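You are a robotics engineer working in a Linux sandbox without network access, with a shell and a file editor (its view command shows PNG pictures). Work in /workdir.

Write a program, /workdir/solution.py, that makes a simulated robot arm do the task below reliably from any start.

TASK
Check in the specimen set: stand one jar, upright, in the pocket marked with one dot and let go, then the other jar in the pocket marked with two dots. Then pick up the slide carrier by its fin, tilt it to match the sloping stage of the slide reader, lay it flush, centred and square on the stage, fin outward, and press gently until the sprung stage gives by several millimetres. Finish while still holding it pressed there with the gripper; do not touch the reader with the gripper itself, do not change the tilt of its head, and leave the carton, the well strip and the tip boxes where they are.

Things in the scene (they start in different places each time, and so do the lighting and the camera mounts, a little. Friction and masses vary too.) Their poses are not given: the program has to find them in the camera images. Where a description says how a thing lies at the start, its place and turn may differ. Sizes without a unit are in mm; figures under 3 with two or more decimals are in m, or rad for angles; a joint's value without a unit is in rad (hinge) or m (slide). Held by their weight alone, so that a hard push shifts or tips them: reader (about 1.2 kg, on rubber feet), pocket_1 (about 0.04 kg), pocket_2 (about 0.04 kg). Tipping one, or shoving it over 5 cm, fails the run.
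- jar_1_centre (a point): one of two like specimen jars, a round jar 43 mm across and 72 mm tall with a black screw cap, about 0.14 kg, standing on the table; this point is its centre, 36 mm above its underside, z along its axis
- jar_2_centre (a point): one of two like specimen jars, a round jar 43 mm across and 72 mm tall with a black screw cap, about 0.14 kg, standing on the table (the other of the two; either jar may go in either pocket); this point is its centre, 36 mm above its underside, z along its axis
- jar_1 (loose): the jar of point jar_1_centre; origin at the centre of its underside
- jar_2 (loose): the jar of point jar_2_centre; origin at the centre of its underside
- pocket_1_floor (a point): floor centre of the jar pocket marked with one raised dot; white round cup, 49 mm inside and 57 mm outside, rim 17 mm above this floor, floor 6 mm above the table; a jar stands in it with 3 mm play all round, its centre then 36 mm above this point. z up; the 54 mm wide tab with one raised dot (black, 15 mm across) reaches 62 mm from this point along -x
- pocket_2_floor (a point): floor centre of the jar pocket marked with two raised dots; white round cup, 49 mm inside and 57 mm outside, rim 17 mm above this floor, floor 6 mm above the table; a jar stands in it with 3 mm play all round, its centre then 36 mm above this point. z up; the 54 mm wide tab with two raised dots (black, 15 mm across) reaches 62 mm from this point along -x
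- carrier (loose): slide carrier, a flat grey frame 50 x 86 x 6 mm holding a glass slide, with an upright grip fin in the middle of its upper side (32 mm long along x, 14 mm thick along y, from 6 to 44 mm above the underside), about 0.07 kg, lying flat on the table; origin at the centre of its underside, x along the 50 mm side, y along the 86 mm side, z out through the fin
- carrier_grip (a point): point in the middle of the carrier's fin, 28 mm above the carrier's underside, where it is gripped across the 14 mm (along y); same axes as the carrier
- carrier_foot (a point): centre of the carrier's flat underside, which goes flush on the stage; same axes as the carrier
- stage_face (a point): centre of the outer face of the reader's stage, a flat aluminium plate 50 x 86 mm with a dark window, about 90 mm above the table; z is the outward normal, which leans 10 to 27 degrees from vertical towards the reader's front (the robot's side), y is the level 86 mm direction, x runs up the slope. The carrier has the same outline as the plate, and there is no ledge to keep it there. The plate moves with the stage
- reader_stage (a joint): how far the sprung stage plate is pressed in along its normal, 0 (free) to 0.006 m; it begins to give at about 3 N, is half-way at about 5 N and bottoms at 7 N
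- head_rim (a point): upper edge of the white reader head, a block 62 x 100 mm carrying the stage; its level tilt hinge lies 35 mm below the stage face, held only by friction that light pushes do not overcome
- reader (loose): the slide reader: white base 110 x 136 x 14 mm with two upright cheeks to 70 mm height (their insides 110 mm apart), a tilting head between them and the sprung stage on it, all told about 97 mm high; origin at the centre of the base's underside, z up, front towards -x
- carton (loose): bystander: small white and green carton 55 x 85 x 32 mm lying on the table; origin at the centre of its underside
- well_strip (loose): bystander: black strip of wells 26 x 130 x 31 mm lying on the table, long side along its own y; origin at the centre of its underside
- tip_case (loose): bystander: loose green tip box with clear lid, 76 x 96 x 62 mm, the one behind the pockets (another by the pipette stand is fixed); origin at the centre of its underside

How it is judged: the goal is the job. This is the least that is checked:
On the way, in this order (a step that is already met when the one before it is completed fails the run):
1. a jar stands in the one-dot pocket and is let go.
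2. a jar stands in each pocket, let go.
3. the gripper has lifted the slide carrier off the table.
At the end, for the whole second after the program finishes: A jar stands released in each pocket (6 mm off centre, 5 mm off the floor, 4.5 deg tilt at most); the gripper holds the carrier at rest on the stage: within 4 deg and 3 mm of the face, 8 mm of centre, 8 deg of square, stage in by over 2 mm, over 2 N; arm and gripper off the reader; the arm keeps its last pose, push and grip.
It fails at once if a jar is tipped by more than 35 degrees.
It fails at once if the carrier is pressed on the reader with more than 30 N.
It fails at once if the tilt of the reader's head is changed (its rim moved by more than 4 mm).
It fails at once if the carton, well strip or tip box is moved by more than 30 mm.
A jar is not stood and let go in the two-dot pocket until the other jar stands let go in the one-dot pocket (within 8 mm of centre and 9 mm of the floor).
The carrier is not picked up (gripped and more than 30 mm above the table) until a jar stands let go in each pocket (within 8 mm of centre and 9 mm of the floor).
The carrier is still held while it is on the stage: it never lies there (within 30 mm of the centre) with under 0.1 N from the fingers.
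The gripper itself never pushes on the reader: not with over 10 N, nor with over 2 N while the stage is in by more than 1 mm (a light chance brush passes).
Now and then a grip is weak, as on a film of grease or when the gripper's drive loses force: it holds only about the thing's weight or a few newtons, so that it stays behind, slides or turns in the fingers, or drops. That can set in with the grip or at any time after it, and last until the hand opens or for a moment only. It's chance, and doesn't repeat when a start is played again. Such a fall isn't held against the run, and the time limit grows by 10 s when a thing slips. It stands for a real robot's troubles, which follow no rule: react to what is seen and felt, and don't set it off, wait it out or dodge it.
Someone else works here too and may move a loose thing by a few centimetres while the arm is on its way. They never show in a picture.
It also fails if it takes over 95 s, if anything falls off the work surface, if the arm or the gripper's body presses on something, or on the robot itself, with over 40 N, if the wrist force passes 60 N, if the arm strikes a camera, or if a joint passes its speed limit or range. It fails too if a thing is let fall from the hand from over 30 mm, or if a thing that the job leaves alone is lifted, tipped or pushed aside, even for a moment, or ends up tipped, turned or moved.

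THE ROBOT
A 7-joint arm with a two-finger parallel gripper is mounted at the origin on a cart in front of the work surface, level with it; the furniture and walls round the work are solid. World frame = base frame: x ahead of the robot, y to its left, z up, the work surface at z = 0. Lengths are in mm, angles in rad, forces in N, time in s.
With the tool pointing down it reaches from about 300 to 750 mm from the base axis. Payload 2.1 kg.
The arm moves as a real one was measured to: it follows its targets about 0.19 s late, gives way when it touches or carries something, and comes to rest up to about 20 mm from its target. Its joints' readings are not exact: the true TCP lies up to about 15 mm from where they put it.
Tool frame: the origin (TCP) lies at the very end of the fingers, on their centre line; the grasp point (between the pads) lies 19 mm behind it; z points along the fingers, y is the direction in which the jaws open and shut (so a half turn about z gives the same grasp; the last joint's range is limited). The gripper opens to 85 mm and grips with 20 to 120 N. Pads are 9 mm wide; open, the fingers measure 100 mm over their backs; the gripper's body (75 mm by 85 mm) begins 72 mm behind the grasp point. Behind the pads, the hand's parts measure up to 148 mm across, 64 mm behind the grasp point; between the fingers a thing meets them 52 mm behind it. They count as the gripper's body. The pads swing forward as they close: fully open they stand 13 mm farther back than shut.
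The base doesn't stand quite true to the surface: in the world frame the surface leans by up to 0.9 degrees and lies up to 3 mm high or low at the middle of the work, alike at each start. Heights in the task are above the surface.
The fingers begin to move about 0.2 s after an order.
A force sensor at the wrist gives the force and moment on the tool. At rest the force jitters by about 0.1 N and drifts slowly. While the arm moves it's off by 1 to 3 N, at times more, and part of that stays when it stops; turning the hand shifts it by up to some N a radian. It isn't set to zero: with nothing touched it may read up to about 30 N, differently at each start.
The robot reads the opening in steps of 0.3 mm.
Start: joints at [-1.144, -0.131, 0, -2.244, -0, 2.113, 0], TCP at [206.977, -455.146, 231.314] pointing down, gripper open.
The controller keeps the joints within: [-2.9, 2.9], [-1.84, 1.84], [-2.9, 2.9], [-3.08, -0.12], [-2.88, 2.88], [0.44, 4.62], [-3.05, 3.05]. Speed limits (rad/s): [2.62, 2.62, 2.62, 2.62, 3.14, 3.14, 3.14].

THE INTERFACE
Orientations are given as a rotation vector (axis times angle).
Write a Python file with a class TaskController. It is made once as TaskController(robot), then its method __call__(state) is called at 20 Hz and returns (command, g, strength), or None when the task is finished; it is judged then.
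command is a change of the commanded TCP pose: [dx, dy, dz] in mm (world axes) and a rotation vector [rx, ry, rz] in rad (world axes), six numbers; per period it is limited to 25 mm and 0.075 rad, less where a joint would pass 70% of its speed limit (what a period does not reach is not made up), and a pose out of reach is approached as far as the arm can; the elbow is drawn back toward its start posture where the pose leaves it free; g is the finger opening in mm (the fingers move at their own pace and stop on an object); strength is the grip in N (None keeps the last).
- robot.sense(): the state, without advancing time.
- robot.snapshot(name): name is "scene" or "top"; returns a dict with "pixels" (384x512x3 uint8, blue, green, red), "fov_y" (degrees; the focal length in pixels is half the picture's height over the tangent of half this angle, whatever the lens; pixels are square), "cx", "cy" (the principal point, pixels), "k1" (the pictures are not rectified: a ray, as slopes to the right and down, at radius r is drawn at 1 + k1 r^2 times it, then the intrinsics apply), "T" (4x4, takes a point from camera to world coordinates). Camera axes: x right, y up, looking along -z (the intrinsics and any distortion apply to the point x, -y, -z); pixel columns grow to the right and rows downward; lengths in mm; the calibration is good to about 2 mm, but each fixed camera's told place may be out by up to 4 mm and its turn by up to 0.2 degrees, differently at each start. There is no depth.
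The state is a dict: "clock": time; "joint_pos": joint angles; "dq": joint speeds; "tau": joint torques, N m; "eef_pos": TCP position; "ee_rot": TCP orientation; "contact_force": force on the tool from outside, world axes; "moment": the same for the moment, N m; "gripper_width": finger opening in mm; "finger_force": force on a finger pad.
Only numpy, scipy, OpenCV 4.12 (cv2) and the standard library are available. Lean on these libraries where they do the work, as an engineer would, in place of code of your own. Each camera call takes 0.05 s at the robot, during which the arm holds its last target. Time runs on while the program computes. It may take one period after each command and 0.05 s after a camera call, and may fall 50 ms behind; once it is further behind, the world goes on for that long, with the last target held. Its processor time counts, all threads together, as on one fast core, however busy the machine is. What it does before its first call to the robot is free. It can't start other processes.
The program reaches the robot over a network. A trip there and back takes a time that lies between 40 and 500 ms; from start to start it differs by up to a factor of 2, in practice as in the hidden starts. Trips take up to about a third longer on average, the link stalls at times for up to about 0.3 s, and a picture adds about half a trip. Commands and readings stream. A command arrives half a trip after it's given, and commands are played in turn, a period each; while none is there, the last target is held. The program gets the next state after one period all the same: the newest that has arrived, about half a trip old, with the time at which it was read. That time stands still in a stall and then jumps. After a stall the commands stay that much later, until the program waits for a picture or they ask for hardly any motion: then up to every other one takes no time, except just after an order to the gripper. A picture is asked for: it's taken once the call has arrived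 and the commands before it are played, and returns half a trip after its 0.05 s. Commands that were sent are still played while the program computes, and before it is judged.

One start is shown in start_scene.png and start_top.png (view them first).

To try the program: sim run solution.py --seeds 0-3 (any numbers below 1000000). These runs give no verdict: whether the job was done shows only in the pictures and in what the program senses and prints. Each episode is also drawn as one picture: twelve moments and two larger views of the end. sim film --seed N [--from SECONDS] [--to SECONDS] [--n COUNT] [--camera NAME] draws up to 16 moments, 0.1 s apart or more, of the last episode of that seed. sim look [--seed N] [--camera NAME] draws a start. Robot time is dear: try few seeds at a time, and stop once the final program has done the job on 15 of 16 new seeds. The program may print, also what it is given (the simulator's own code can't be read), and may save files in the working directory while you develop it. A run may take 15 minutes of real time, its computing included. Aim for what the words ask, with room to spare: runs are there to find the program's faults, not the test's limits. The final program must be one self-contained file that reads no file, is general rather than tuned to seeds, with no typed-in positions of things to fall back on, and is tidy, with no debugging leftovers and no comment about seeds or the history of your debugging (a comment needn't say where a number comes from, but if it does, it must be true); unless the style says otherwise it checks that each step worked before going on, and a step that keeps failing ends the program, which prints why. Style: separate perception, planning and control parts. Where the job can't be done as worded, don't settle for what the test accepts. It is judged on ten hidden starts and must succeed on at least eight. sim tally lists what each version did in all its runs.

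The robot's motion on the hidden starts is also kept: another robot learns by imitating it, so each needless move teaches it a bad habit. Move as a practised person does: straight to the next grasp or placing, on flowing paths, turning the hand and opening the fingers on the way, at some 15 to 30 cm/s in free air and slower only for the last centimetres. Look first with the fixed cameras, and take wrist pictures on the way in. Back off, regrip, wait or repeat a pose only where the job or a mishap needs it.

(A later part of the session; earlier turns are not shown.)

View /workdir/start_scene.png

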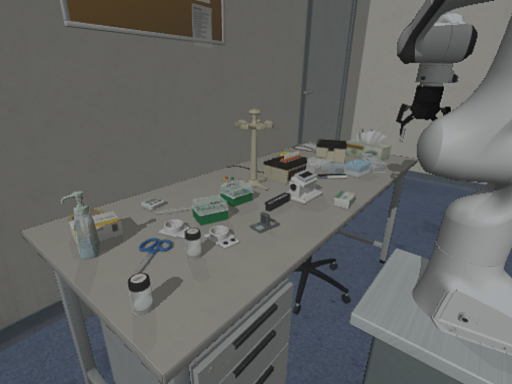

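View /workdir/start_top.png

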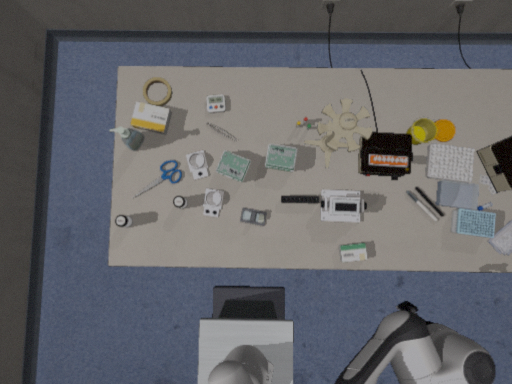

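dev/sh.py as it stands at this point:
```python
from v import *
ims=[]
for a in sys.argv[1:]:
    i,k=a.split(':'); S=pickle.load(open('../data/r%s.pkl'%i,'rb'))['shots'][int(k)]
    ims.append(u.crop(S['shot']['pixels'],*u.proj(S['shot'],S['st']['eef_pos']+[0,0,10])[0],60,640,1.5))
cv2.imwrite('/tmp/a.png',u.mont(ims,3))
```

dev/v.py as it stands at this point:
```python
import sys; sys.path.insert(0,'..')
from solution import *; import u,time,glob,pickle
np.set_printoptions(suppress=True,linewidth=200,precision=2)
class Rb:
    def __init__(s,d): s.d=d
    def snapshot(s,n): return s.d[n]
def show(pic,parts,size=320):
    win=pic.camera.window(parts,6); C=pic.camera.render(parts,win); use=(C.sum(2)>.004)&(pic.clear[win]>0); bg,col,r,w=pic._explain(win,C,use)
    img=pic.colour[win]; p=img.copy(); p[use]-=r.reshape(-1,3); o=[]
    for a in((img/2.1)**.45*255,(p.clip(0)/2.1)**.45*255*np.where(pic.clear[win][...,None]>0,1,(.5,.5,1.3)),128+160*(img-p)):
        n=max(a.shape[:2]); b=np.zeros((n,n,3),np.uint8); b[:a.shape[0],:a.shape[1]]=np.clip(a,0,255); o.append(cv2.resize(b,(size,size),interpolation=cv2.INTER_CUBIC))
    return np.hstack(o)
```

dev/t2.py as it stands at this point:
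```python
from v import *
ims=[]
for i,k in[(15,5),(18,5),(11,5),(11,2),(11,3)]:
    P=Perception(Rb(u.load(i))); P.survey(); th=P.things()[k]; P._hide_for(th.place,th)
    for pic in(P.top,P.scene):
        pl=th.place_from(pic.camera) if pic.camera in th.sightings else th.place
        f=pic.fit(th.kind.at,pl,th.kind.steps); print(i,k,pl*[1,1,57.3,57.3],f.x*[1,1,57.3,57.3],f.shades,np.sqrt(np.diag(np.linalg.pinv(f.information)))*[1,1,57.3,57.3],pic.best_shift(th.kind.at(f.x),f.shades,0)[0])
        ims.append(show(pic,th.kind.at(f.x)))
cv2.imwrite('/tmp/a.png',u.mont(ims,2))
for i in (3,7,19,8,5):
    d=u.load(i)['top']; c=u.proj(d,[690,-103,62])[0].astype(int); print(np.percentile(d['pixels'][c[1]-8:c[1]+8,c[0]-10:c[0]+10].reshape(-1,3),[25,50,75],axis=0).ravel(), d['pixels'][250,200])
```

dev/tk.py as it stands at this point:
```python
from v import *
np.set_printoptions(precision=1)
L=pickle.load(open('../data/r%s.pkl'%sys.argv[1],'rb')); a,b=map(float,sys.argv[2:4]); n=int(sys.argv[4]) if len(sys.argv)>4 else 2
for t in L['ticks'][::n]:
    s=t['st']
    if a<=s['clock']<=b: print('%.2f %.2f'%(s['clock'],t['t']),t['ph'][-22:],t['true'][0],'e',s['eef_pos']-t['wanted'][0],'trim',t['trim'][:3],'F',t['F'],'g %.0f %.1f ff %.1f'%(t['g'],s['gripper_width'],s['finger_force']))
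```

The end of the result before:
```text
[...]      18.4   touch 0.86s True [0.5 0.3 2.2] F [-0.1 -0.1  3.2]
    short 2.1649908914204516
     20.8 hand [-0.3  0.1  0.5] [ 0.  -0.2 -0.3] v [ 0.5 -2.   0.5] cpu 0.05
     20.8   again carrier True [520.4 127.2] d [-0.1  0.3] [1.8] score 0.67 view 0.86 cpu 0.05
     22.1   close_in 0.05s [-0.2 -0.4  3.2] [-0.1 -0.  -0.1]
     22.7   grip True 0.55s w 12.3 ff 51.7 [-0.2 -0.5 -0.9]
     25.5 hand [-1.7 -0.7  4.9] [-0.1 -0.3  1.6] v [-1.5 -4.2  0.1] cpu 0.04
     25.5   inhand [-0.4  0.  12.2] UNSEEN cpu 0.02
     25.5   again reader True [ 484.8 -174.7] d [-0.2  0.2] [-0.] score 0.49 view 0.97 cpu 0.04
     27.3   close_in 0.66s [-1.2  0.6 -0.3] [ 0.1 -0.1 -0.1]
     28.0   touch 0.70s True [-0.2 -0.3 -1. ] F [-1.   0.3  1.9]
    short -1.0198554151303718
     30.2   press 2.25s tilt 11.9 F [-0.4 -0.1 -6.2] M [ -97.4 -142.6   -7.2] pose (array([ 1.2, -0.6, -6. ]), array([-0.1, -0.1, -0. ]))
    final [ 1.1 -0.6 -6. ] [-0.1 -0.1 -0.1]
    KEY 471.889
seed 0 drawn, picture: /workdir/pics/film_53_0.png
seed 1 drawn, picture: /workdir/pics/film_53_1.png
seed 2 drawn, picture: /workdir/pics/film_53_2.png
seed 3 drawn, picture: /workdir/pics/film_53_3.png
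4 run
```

```bash
cd /workdir/dev; export OMP_NUM_THREADS=1 OPENBLAS_NUM_THREADS=1; python3 sh.py 2:3 3:5 3:7 1:7 0:7 3:3
cat > t2.py <<'E'
from v import *
ims=[]
for i,k in[(2,2),(2,3),(20,2),(23,2),(30,2)]:
    P=Perception(Rb(u.load(i))); P.survey(); th=P.things()[k]; P._hide_for(th.place,th)
    for pic in(P.top,P.scene):
        pl=th.place_from(pic.camera) if pic.camera in th.sightings else th.place
        print(i,k,pl*[1,1,57.3,57.3],len(th.sightings))
        ims.append(show(pic,th.kind.at(pl)))
cv2.imwrite('/tmp/b.png',u.mont(ims,2))
L=pickle.load(open('../data/r2.pkl','rb')); P=Perception(Rb({s['name']:s['shot'] for s in L['shots'][:2]})); P.survey(); th=P.pockets[0]; print([th.place_from(c)*[1,1,57,0] for c in th.sightings])
E
python3 t2.py; python3 tk.py 0 28 33 3
```

View /tmp/a.png

View /tmp/b.png

```text
2 2 [553.37 -53.21   2.01  18.5 ] 2
2 2 [552.78 -52.37   2.5   18.5 ] 2
2 3 [575.74 116.83  -1.99  18.5 ] 2
2 3 [575.53 117.87  -1.21  18.5 ] 2
20 2 [522.7  -68.26   9.54  18.5 ] 2
20 2 [522.82 -68.26   9.03  18.5 ] 2
23 2 [575.34  -8.2   -5.63  18.5 ] 2
23 2 [575.41  -7.52  -5.58  18.5 ] 2
30 2 [521.96 241.83   0.21  18.5 ] 2
30 2 [521.66 242.35   0.26  18.5 ] 2
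[array([553.37, -53.21,   2.  ,   0.  ]), array([552.78, -52.37,   2.49,   0.  ])]
28.06 28.06 ess_carrier/touch_down [ 470.7 -287.   113.2] e [-2.7 -0.1  8.4] trim [ 0.7 -2.1 -1. ] F [-0.1 -0.2  0.2] g 0 12.3 ff 50.8
28.21 28.21 ess_carrier/touch_down [ 470.9 -287.1  112.7] e [-3.  -0.3 10. ] trim [ 0.8 -2.1 -1. ] F [-0.2 -0.   0.3] g 0 12.3 ff 50.8
28.35 28.36 ess_carrier/touch_down [ 472.2 -286.9  108.1] e [-2.2 -0.2  7.4] trim [ 0.8 -2.1 -1. ] F [ 0.  -0.   0.1] g 0 12.3 ff 50.8
28.42 28.51 ess_carrier/touch_down [ 472.6 -286.8  105.7] e [-2.1 -0.2  6.4] trim [ 0.9 -2.1 -1. ] F [-0.3 -0.2  0.2] g 0 12.3 ff 50.8
28.42 28.66 ess_carrier/touch_down [ 472.6 -286.8  105.7] e [-2.1 -0.2  6.4] trim [ 0.9 -2.1 -1. ] F [-0.3 -0.2  0.2] g 0 12.3 ff 50.8
28.81 28.81 press_carrier/press [ 474.5 -287.5  103.8] e [-0.6 -1.   6. ] trim [ 0.7 -2.  -1. ] F [-0.8  0.1  2.4] g 0 12.3 ff 51.1
28.96 28.96 press_carrier/press [ 474.8 -287.5  103. ] e [-0.6 -1.   6.2] trim [ 0.6 -1.8 -1. ] F [-1.1 -0.   2.8] g 0 12.3 ff 51.2
29.10 29.11 press_carrier/press [ 474.9 -287.7  103.1] e [-0.7 -1.2  7.3] trim [ 0.4 -1.6 -1.1] F [-1.  -0.1  3.1] g 0 12.3 ff 51.2
29.26 29.26 press_carrier/press [ 475.2 -287.6  102.3] e [-0.7 -1.2  7.4] trim [ 0.1 -1.4 -1.1] F [-1.3 -0.4  3.3] g 0 12.3 ff 51.3
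29.41 29.41 press_carrier/press [ 475.3 -287.6  101.9] e [-0.7 -1.3  7.7] trim [-0.1 -1.3 -1.2] F [-1.5 -0.3  3.7] g 0 12.3 ff 51.3
29.56 29.56 press_carrier/press [ 475.3 -287.6  101.5] e [-0.8 -1.3  8.1] trim [-0.4 -1.1 -1.2] F [-1.6 -0.1  3.7] g 0 12.3 ff 51.3
29.70 29.71 press_carrier/press [ 475.4 -287.5  101.1] e [-0.9 -1.3  8.3] trim [-0.6 -0.9 -1.3] F [-1.4 -0.2  3.8] g 0 12.3 ff 51.4
29.85 29.86 press_carrier/press [ 475.6 -287.5  100.8] e [-0.9 -1.3  8.6] trim [-0.9 -0.7 -1.3] F [-1.4  0.1  4.3] g 0 12.3 ff 51.4
30.01 30.01 press_carrier/press [ 475.6 -287.5  100.5] e [-1.  -1.3  8.8] trim [-1.1 -0.5 -1.4] F [-1.5 -0.1  4.5] g 0 12.3 ff 51.4
30.15 30.16 press_carrier/press [ 475.7 -287.4  100.2] e [-1.  -1.3  8.9] trim [-1.4 -0.3 -1.4] F [-1.6 -0.3  5. ] g 0 12.3 ff 51.4
30.15 30.31 press_carrier/press [ 475.7 -287.4  100.2] e [-1.  -1.3  8.9] trim [-1.4 -0.3 -1.4] F [-1.6 -0.3  5. ] g 0 12.3 ff 51.4
30.46 30.46 press_carrier/press [ 475.6 -287.4   99.9] e [-1.1 -1.3  8.9] trim [-1.6 -0.2 -1.5] F [-0.8 -0.8  5.2] g 0 12.3 ff 51.4
30.60 30.61 press_carrier/press [ 475.6 -287.3   99.9] e [-1.2 -1.2  9.2] trim [-1.9  0.  -1.5] F [-0.4 -1.2  5.3] g 0 12.3 ff 51.4
30.75 30.76 press_carrier/press [ 475.6 -287.3   99.8] e [-1.3 -1.2  9.4] trim [-2.1  0.2 -1.6] F [-0.4 -1.   5.4] g 0 12.3 ff 51.4
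30.90 30.91 press_carrier/press [ 475.6 -287.2   99.8] e [-1.4 -1.2  9.6] trim [-2.3  0.3 -1.6] F [-0.4 -1.1  5.4] g 0 12.3 ff 51.4
31.05 31.06 press_carrier/press [ 475.5 -287.2   99.8] e [-1.5 -1.2  9.8] trim [-2.5  0.5 -1.7] F [-0.5 -1.2  5.5] g 0 12.3 ff 51.4
31.21 31.21 press_carrier/press [ 475.5 -287.2   99.7] e [-1.6 -1.1 10. ] trim [-2.7  0.6 -1.7] F [-0.4 -1.2  5.5] g 0 12.3 ff 51.5
31.35 31.36 press_carrier/press [ 475.5 -287.2   99.7] e [-1.6 -1.1 10.2] trim [-2.9  0.7 -1.7] F [-0.3 -1.2  5.4] g 0 12.3 ff 51.5
31.51 31.51 press_carrier/press [ 475.5 -287.1   99.7] e [-1.7 -1.1 10.5] trim [-3.1  0.9 -1.8] F [-0.4 -1.2  5.5] g 0 12.3 ff 51.5
31.66 31.66 press_carrier/press [ 475.5 -287.1   99.7] e [-1.8 -1.1 10.6] trim [-3.2  1.  -1.8] F [-0.4 -1.2  5.5] g 0 12.3 ff 51.5
31.80 31.81 press_carrier/press [ 475.5 -287.1   99.7] e [-1.9 -1.1 10.9] trim [-3.4  1.1 -1.8] F [-0.4 -1.3  5.6] g 0 12.3 ff 51.5
31.96 31.96 press_carrier/press [ 475.4 -287.1   99.6] e [-1.9 -1.1 11. ] trim [-3.6  1.2 -1.9] F [-0.3 -1.3  5.5] g 0 12.3 ff 51.5
32.10 32.11 press_carrier/press [ 475.5 -287.1   99.6] e [-2.  -1.1 11.3] trim [-3.8  1.3 -1.9] F [-0.5 -1.1  5.6] g 0 12.3 ff 51.5
32.26 32.26 press_carrier/press [ 475.5 -287.    99.4] e [-1.9 -1.1 11.2] trim [-3.9  1.5 -2. ] F [-1.  -0.8  5.5] g 0 12.3 ff 51.5
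32.40 32.41 press_carrier/press [ 475.5 -287.    99.4] e [-1.9 -1.1 11.3] trim [-4.1  1.6 -2. ] F [-0.9 -0.8  5.7] g 0 12.3 ff 51.5
32.55 32.56 press_carrier/press [ 475.5 -287.    99.3] e [-2.  -1.1 11.4] trim [-4.3  1.7 -2. ] F [-0.9 -0.8  5.7] g 0 12.3 ff 51.5
```

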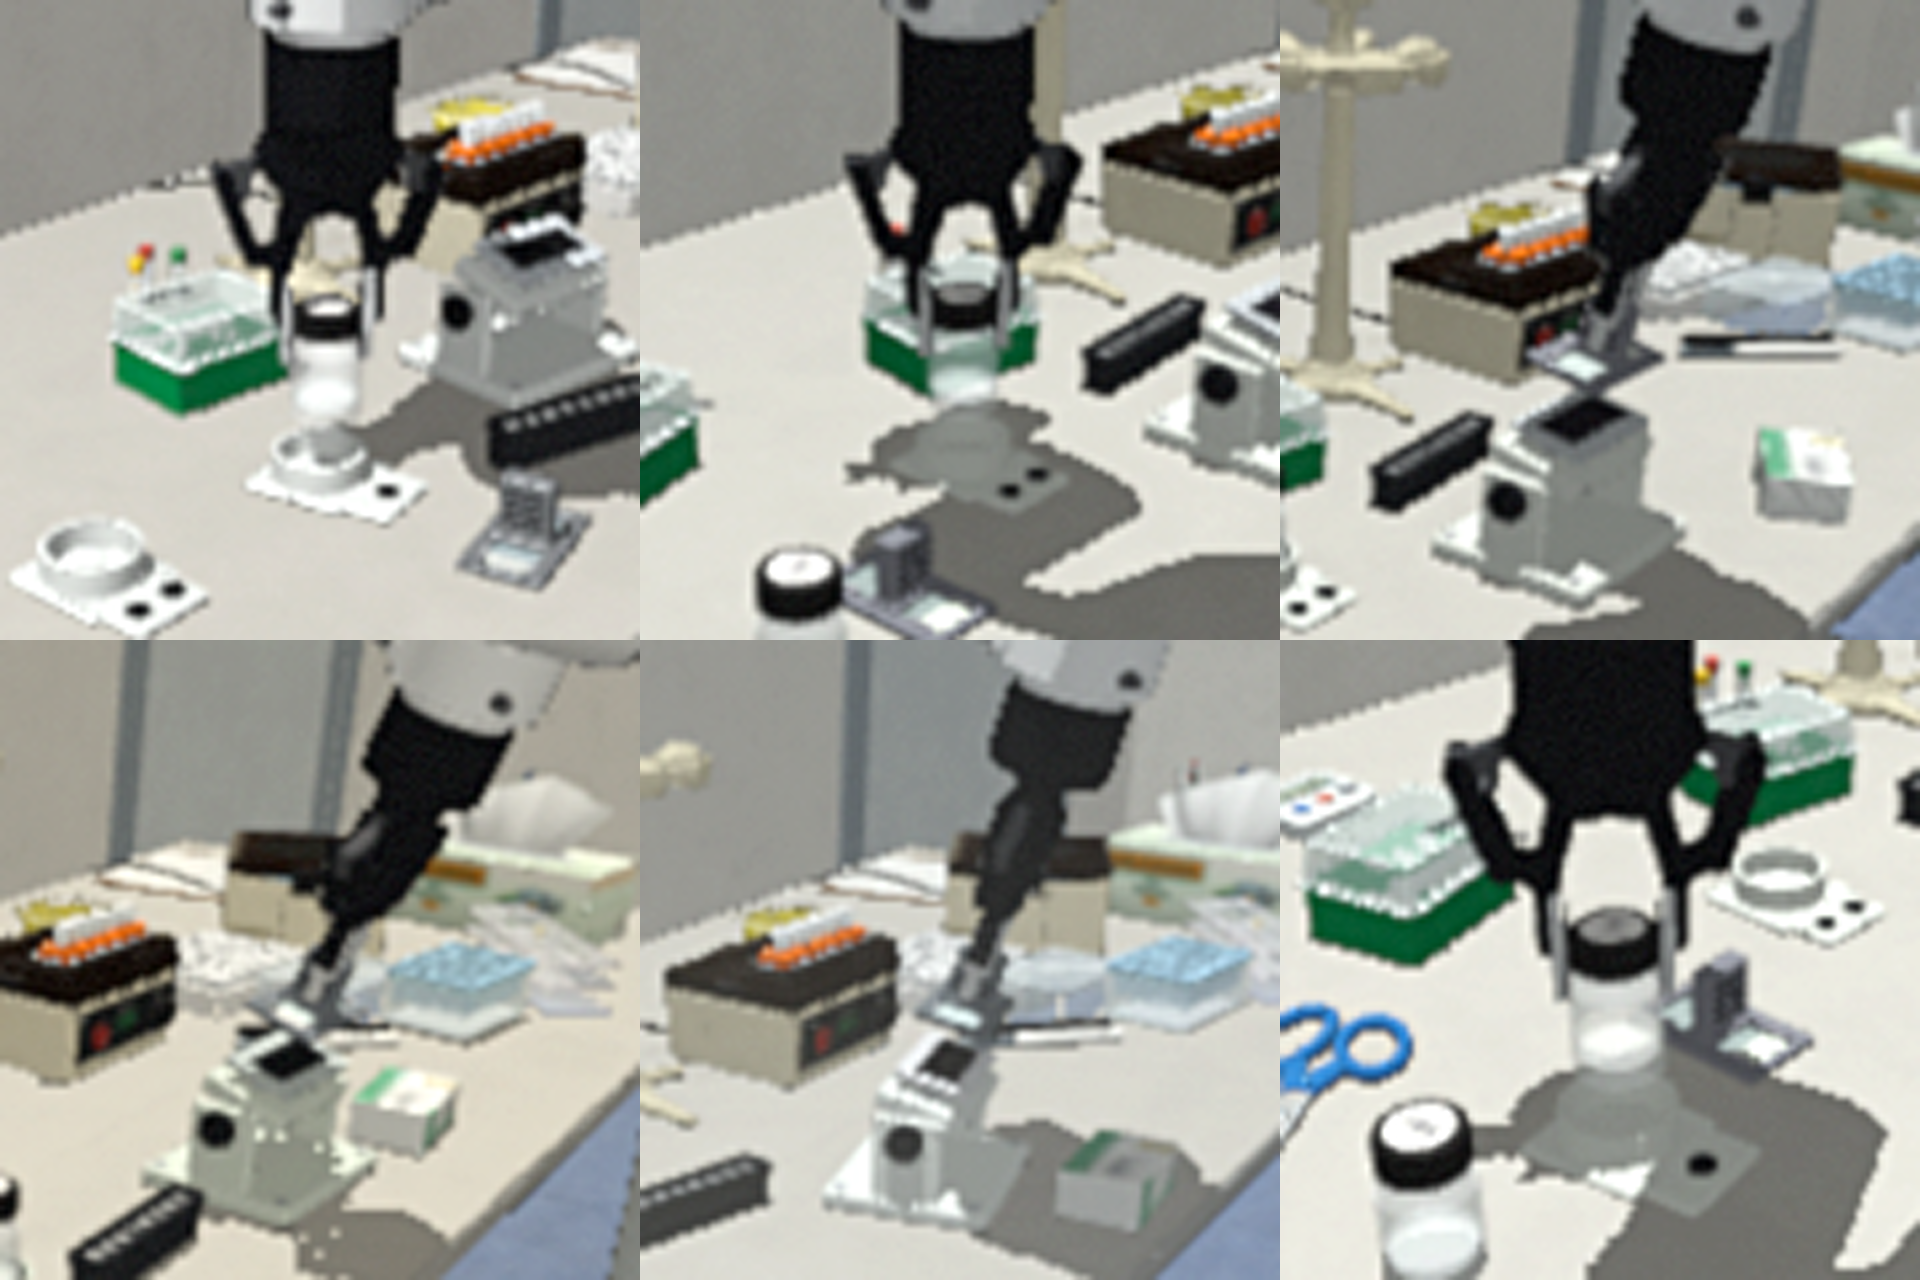

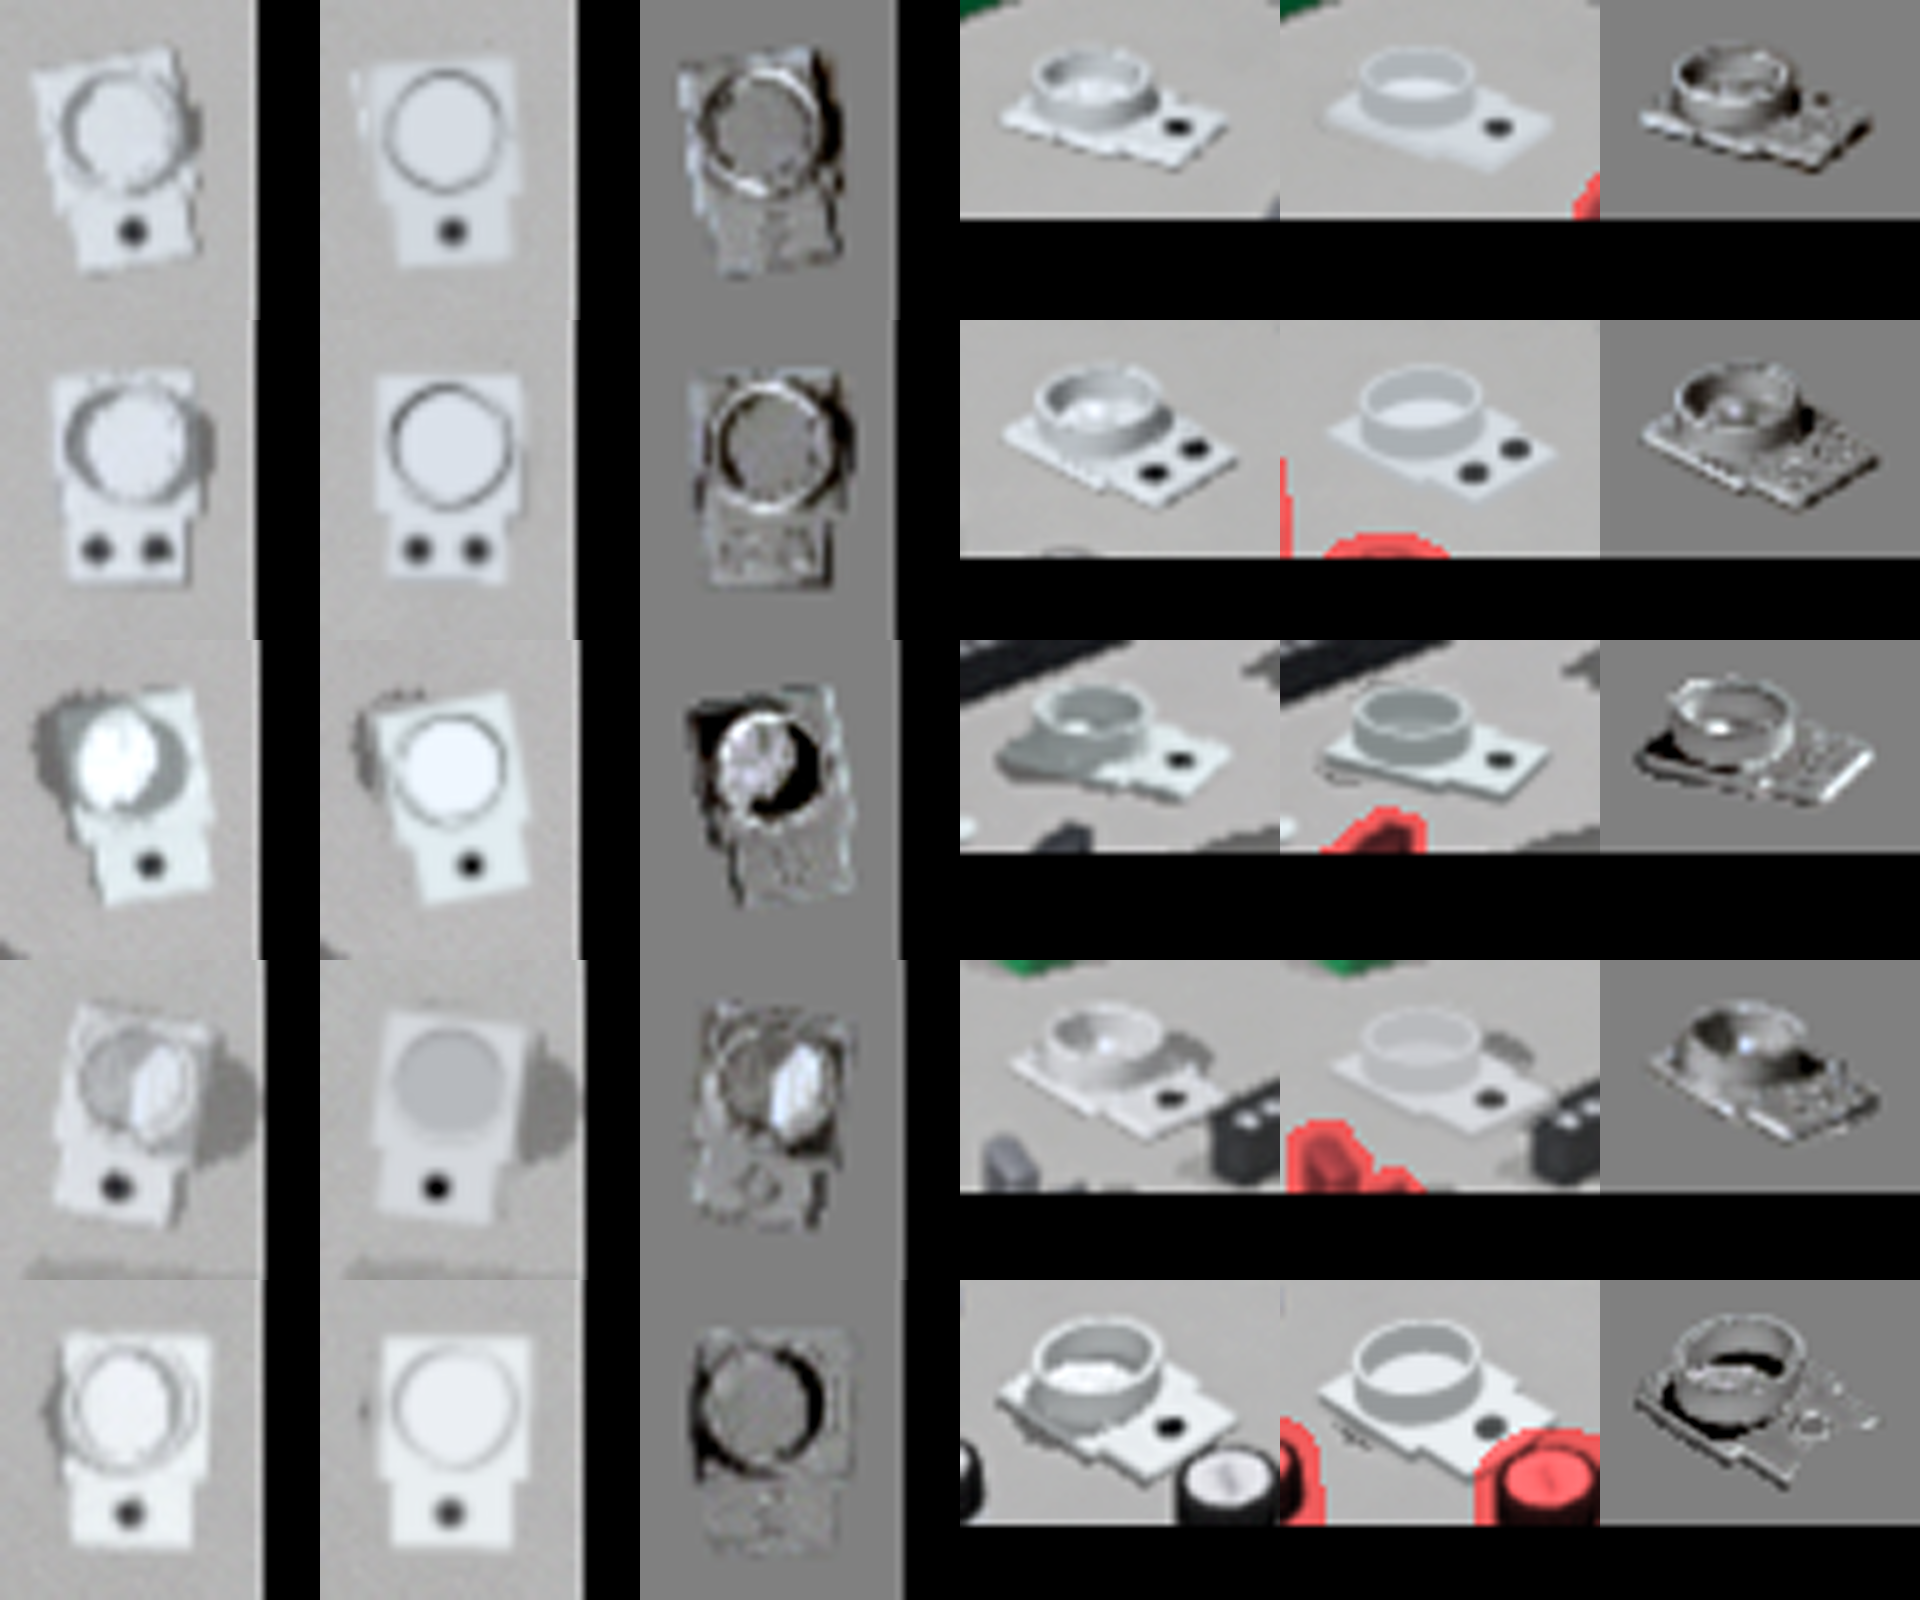

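```bash
cd /workdir/dev; cat > t3.py <<'E'
from v import *
ims=[]
def add(shot,n,p,r=28):
    c=Camera(n,shot); P=Picture(c,shot,Perception.WORK_AREA); b,g,rr=cv2.split(P.colour); h=(b+g-2*rr)/(b+g+2*rr+.4)
    uv=c.project(np.array(p,float)); ims.append(u.crop(shot['pixels'],*uv,r,320,1.3)); ims.append(u.crop(cv2.cvtColor(np.uint8(np.clip(80+h*1800,0,255)),cv2.COLOR_GRAY2BGR),*uv,r,320))
for i,p in[(2,(553,-50,10)),(11,(603,128,10)),(20,(522,-68,10)),(23,(575,-8,10)),(15,(555,-6,10)),(8,(629,79,10))]:
    for n in('top','scene'): add(u.load(i)[n],n,p)
for i,k in[(0,3),(1,3),(1,5),(3,3),(3,5),(1,7)]:
    S=pickle.load(open('../data/r%d.pkl'%i,'rb'))['shots'][k]; add(S['shot'],'scene',S['st']['eef_pos']-[0,0,75])
cv2.imwrite('/tmp/a.png',u.mont(ims,6))
E
python3 t3.py
```

View /tmp/a.png

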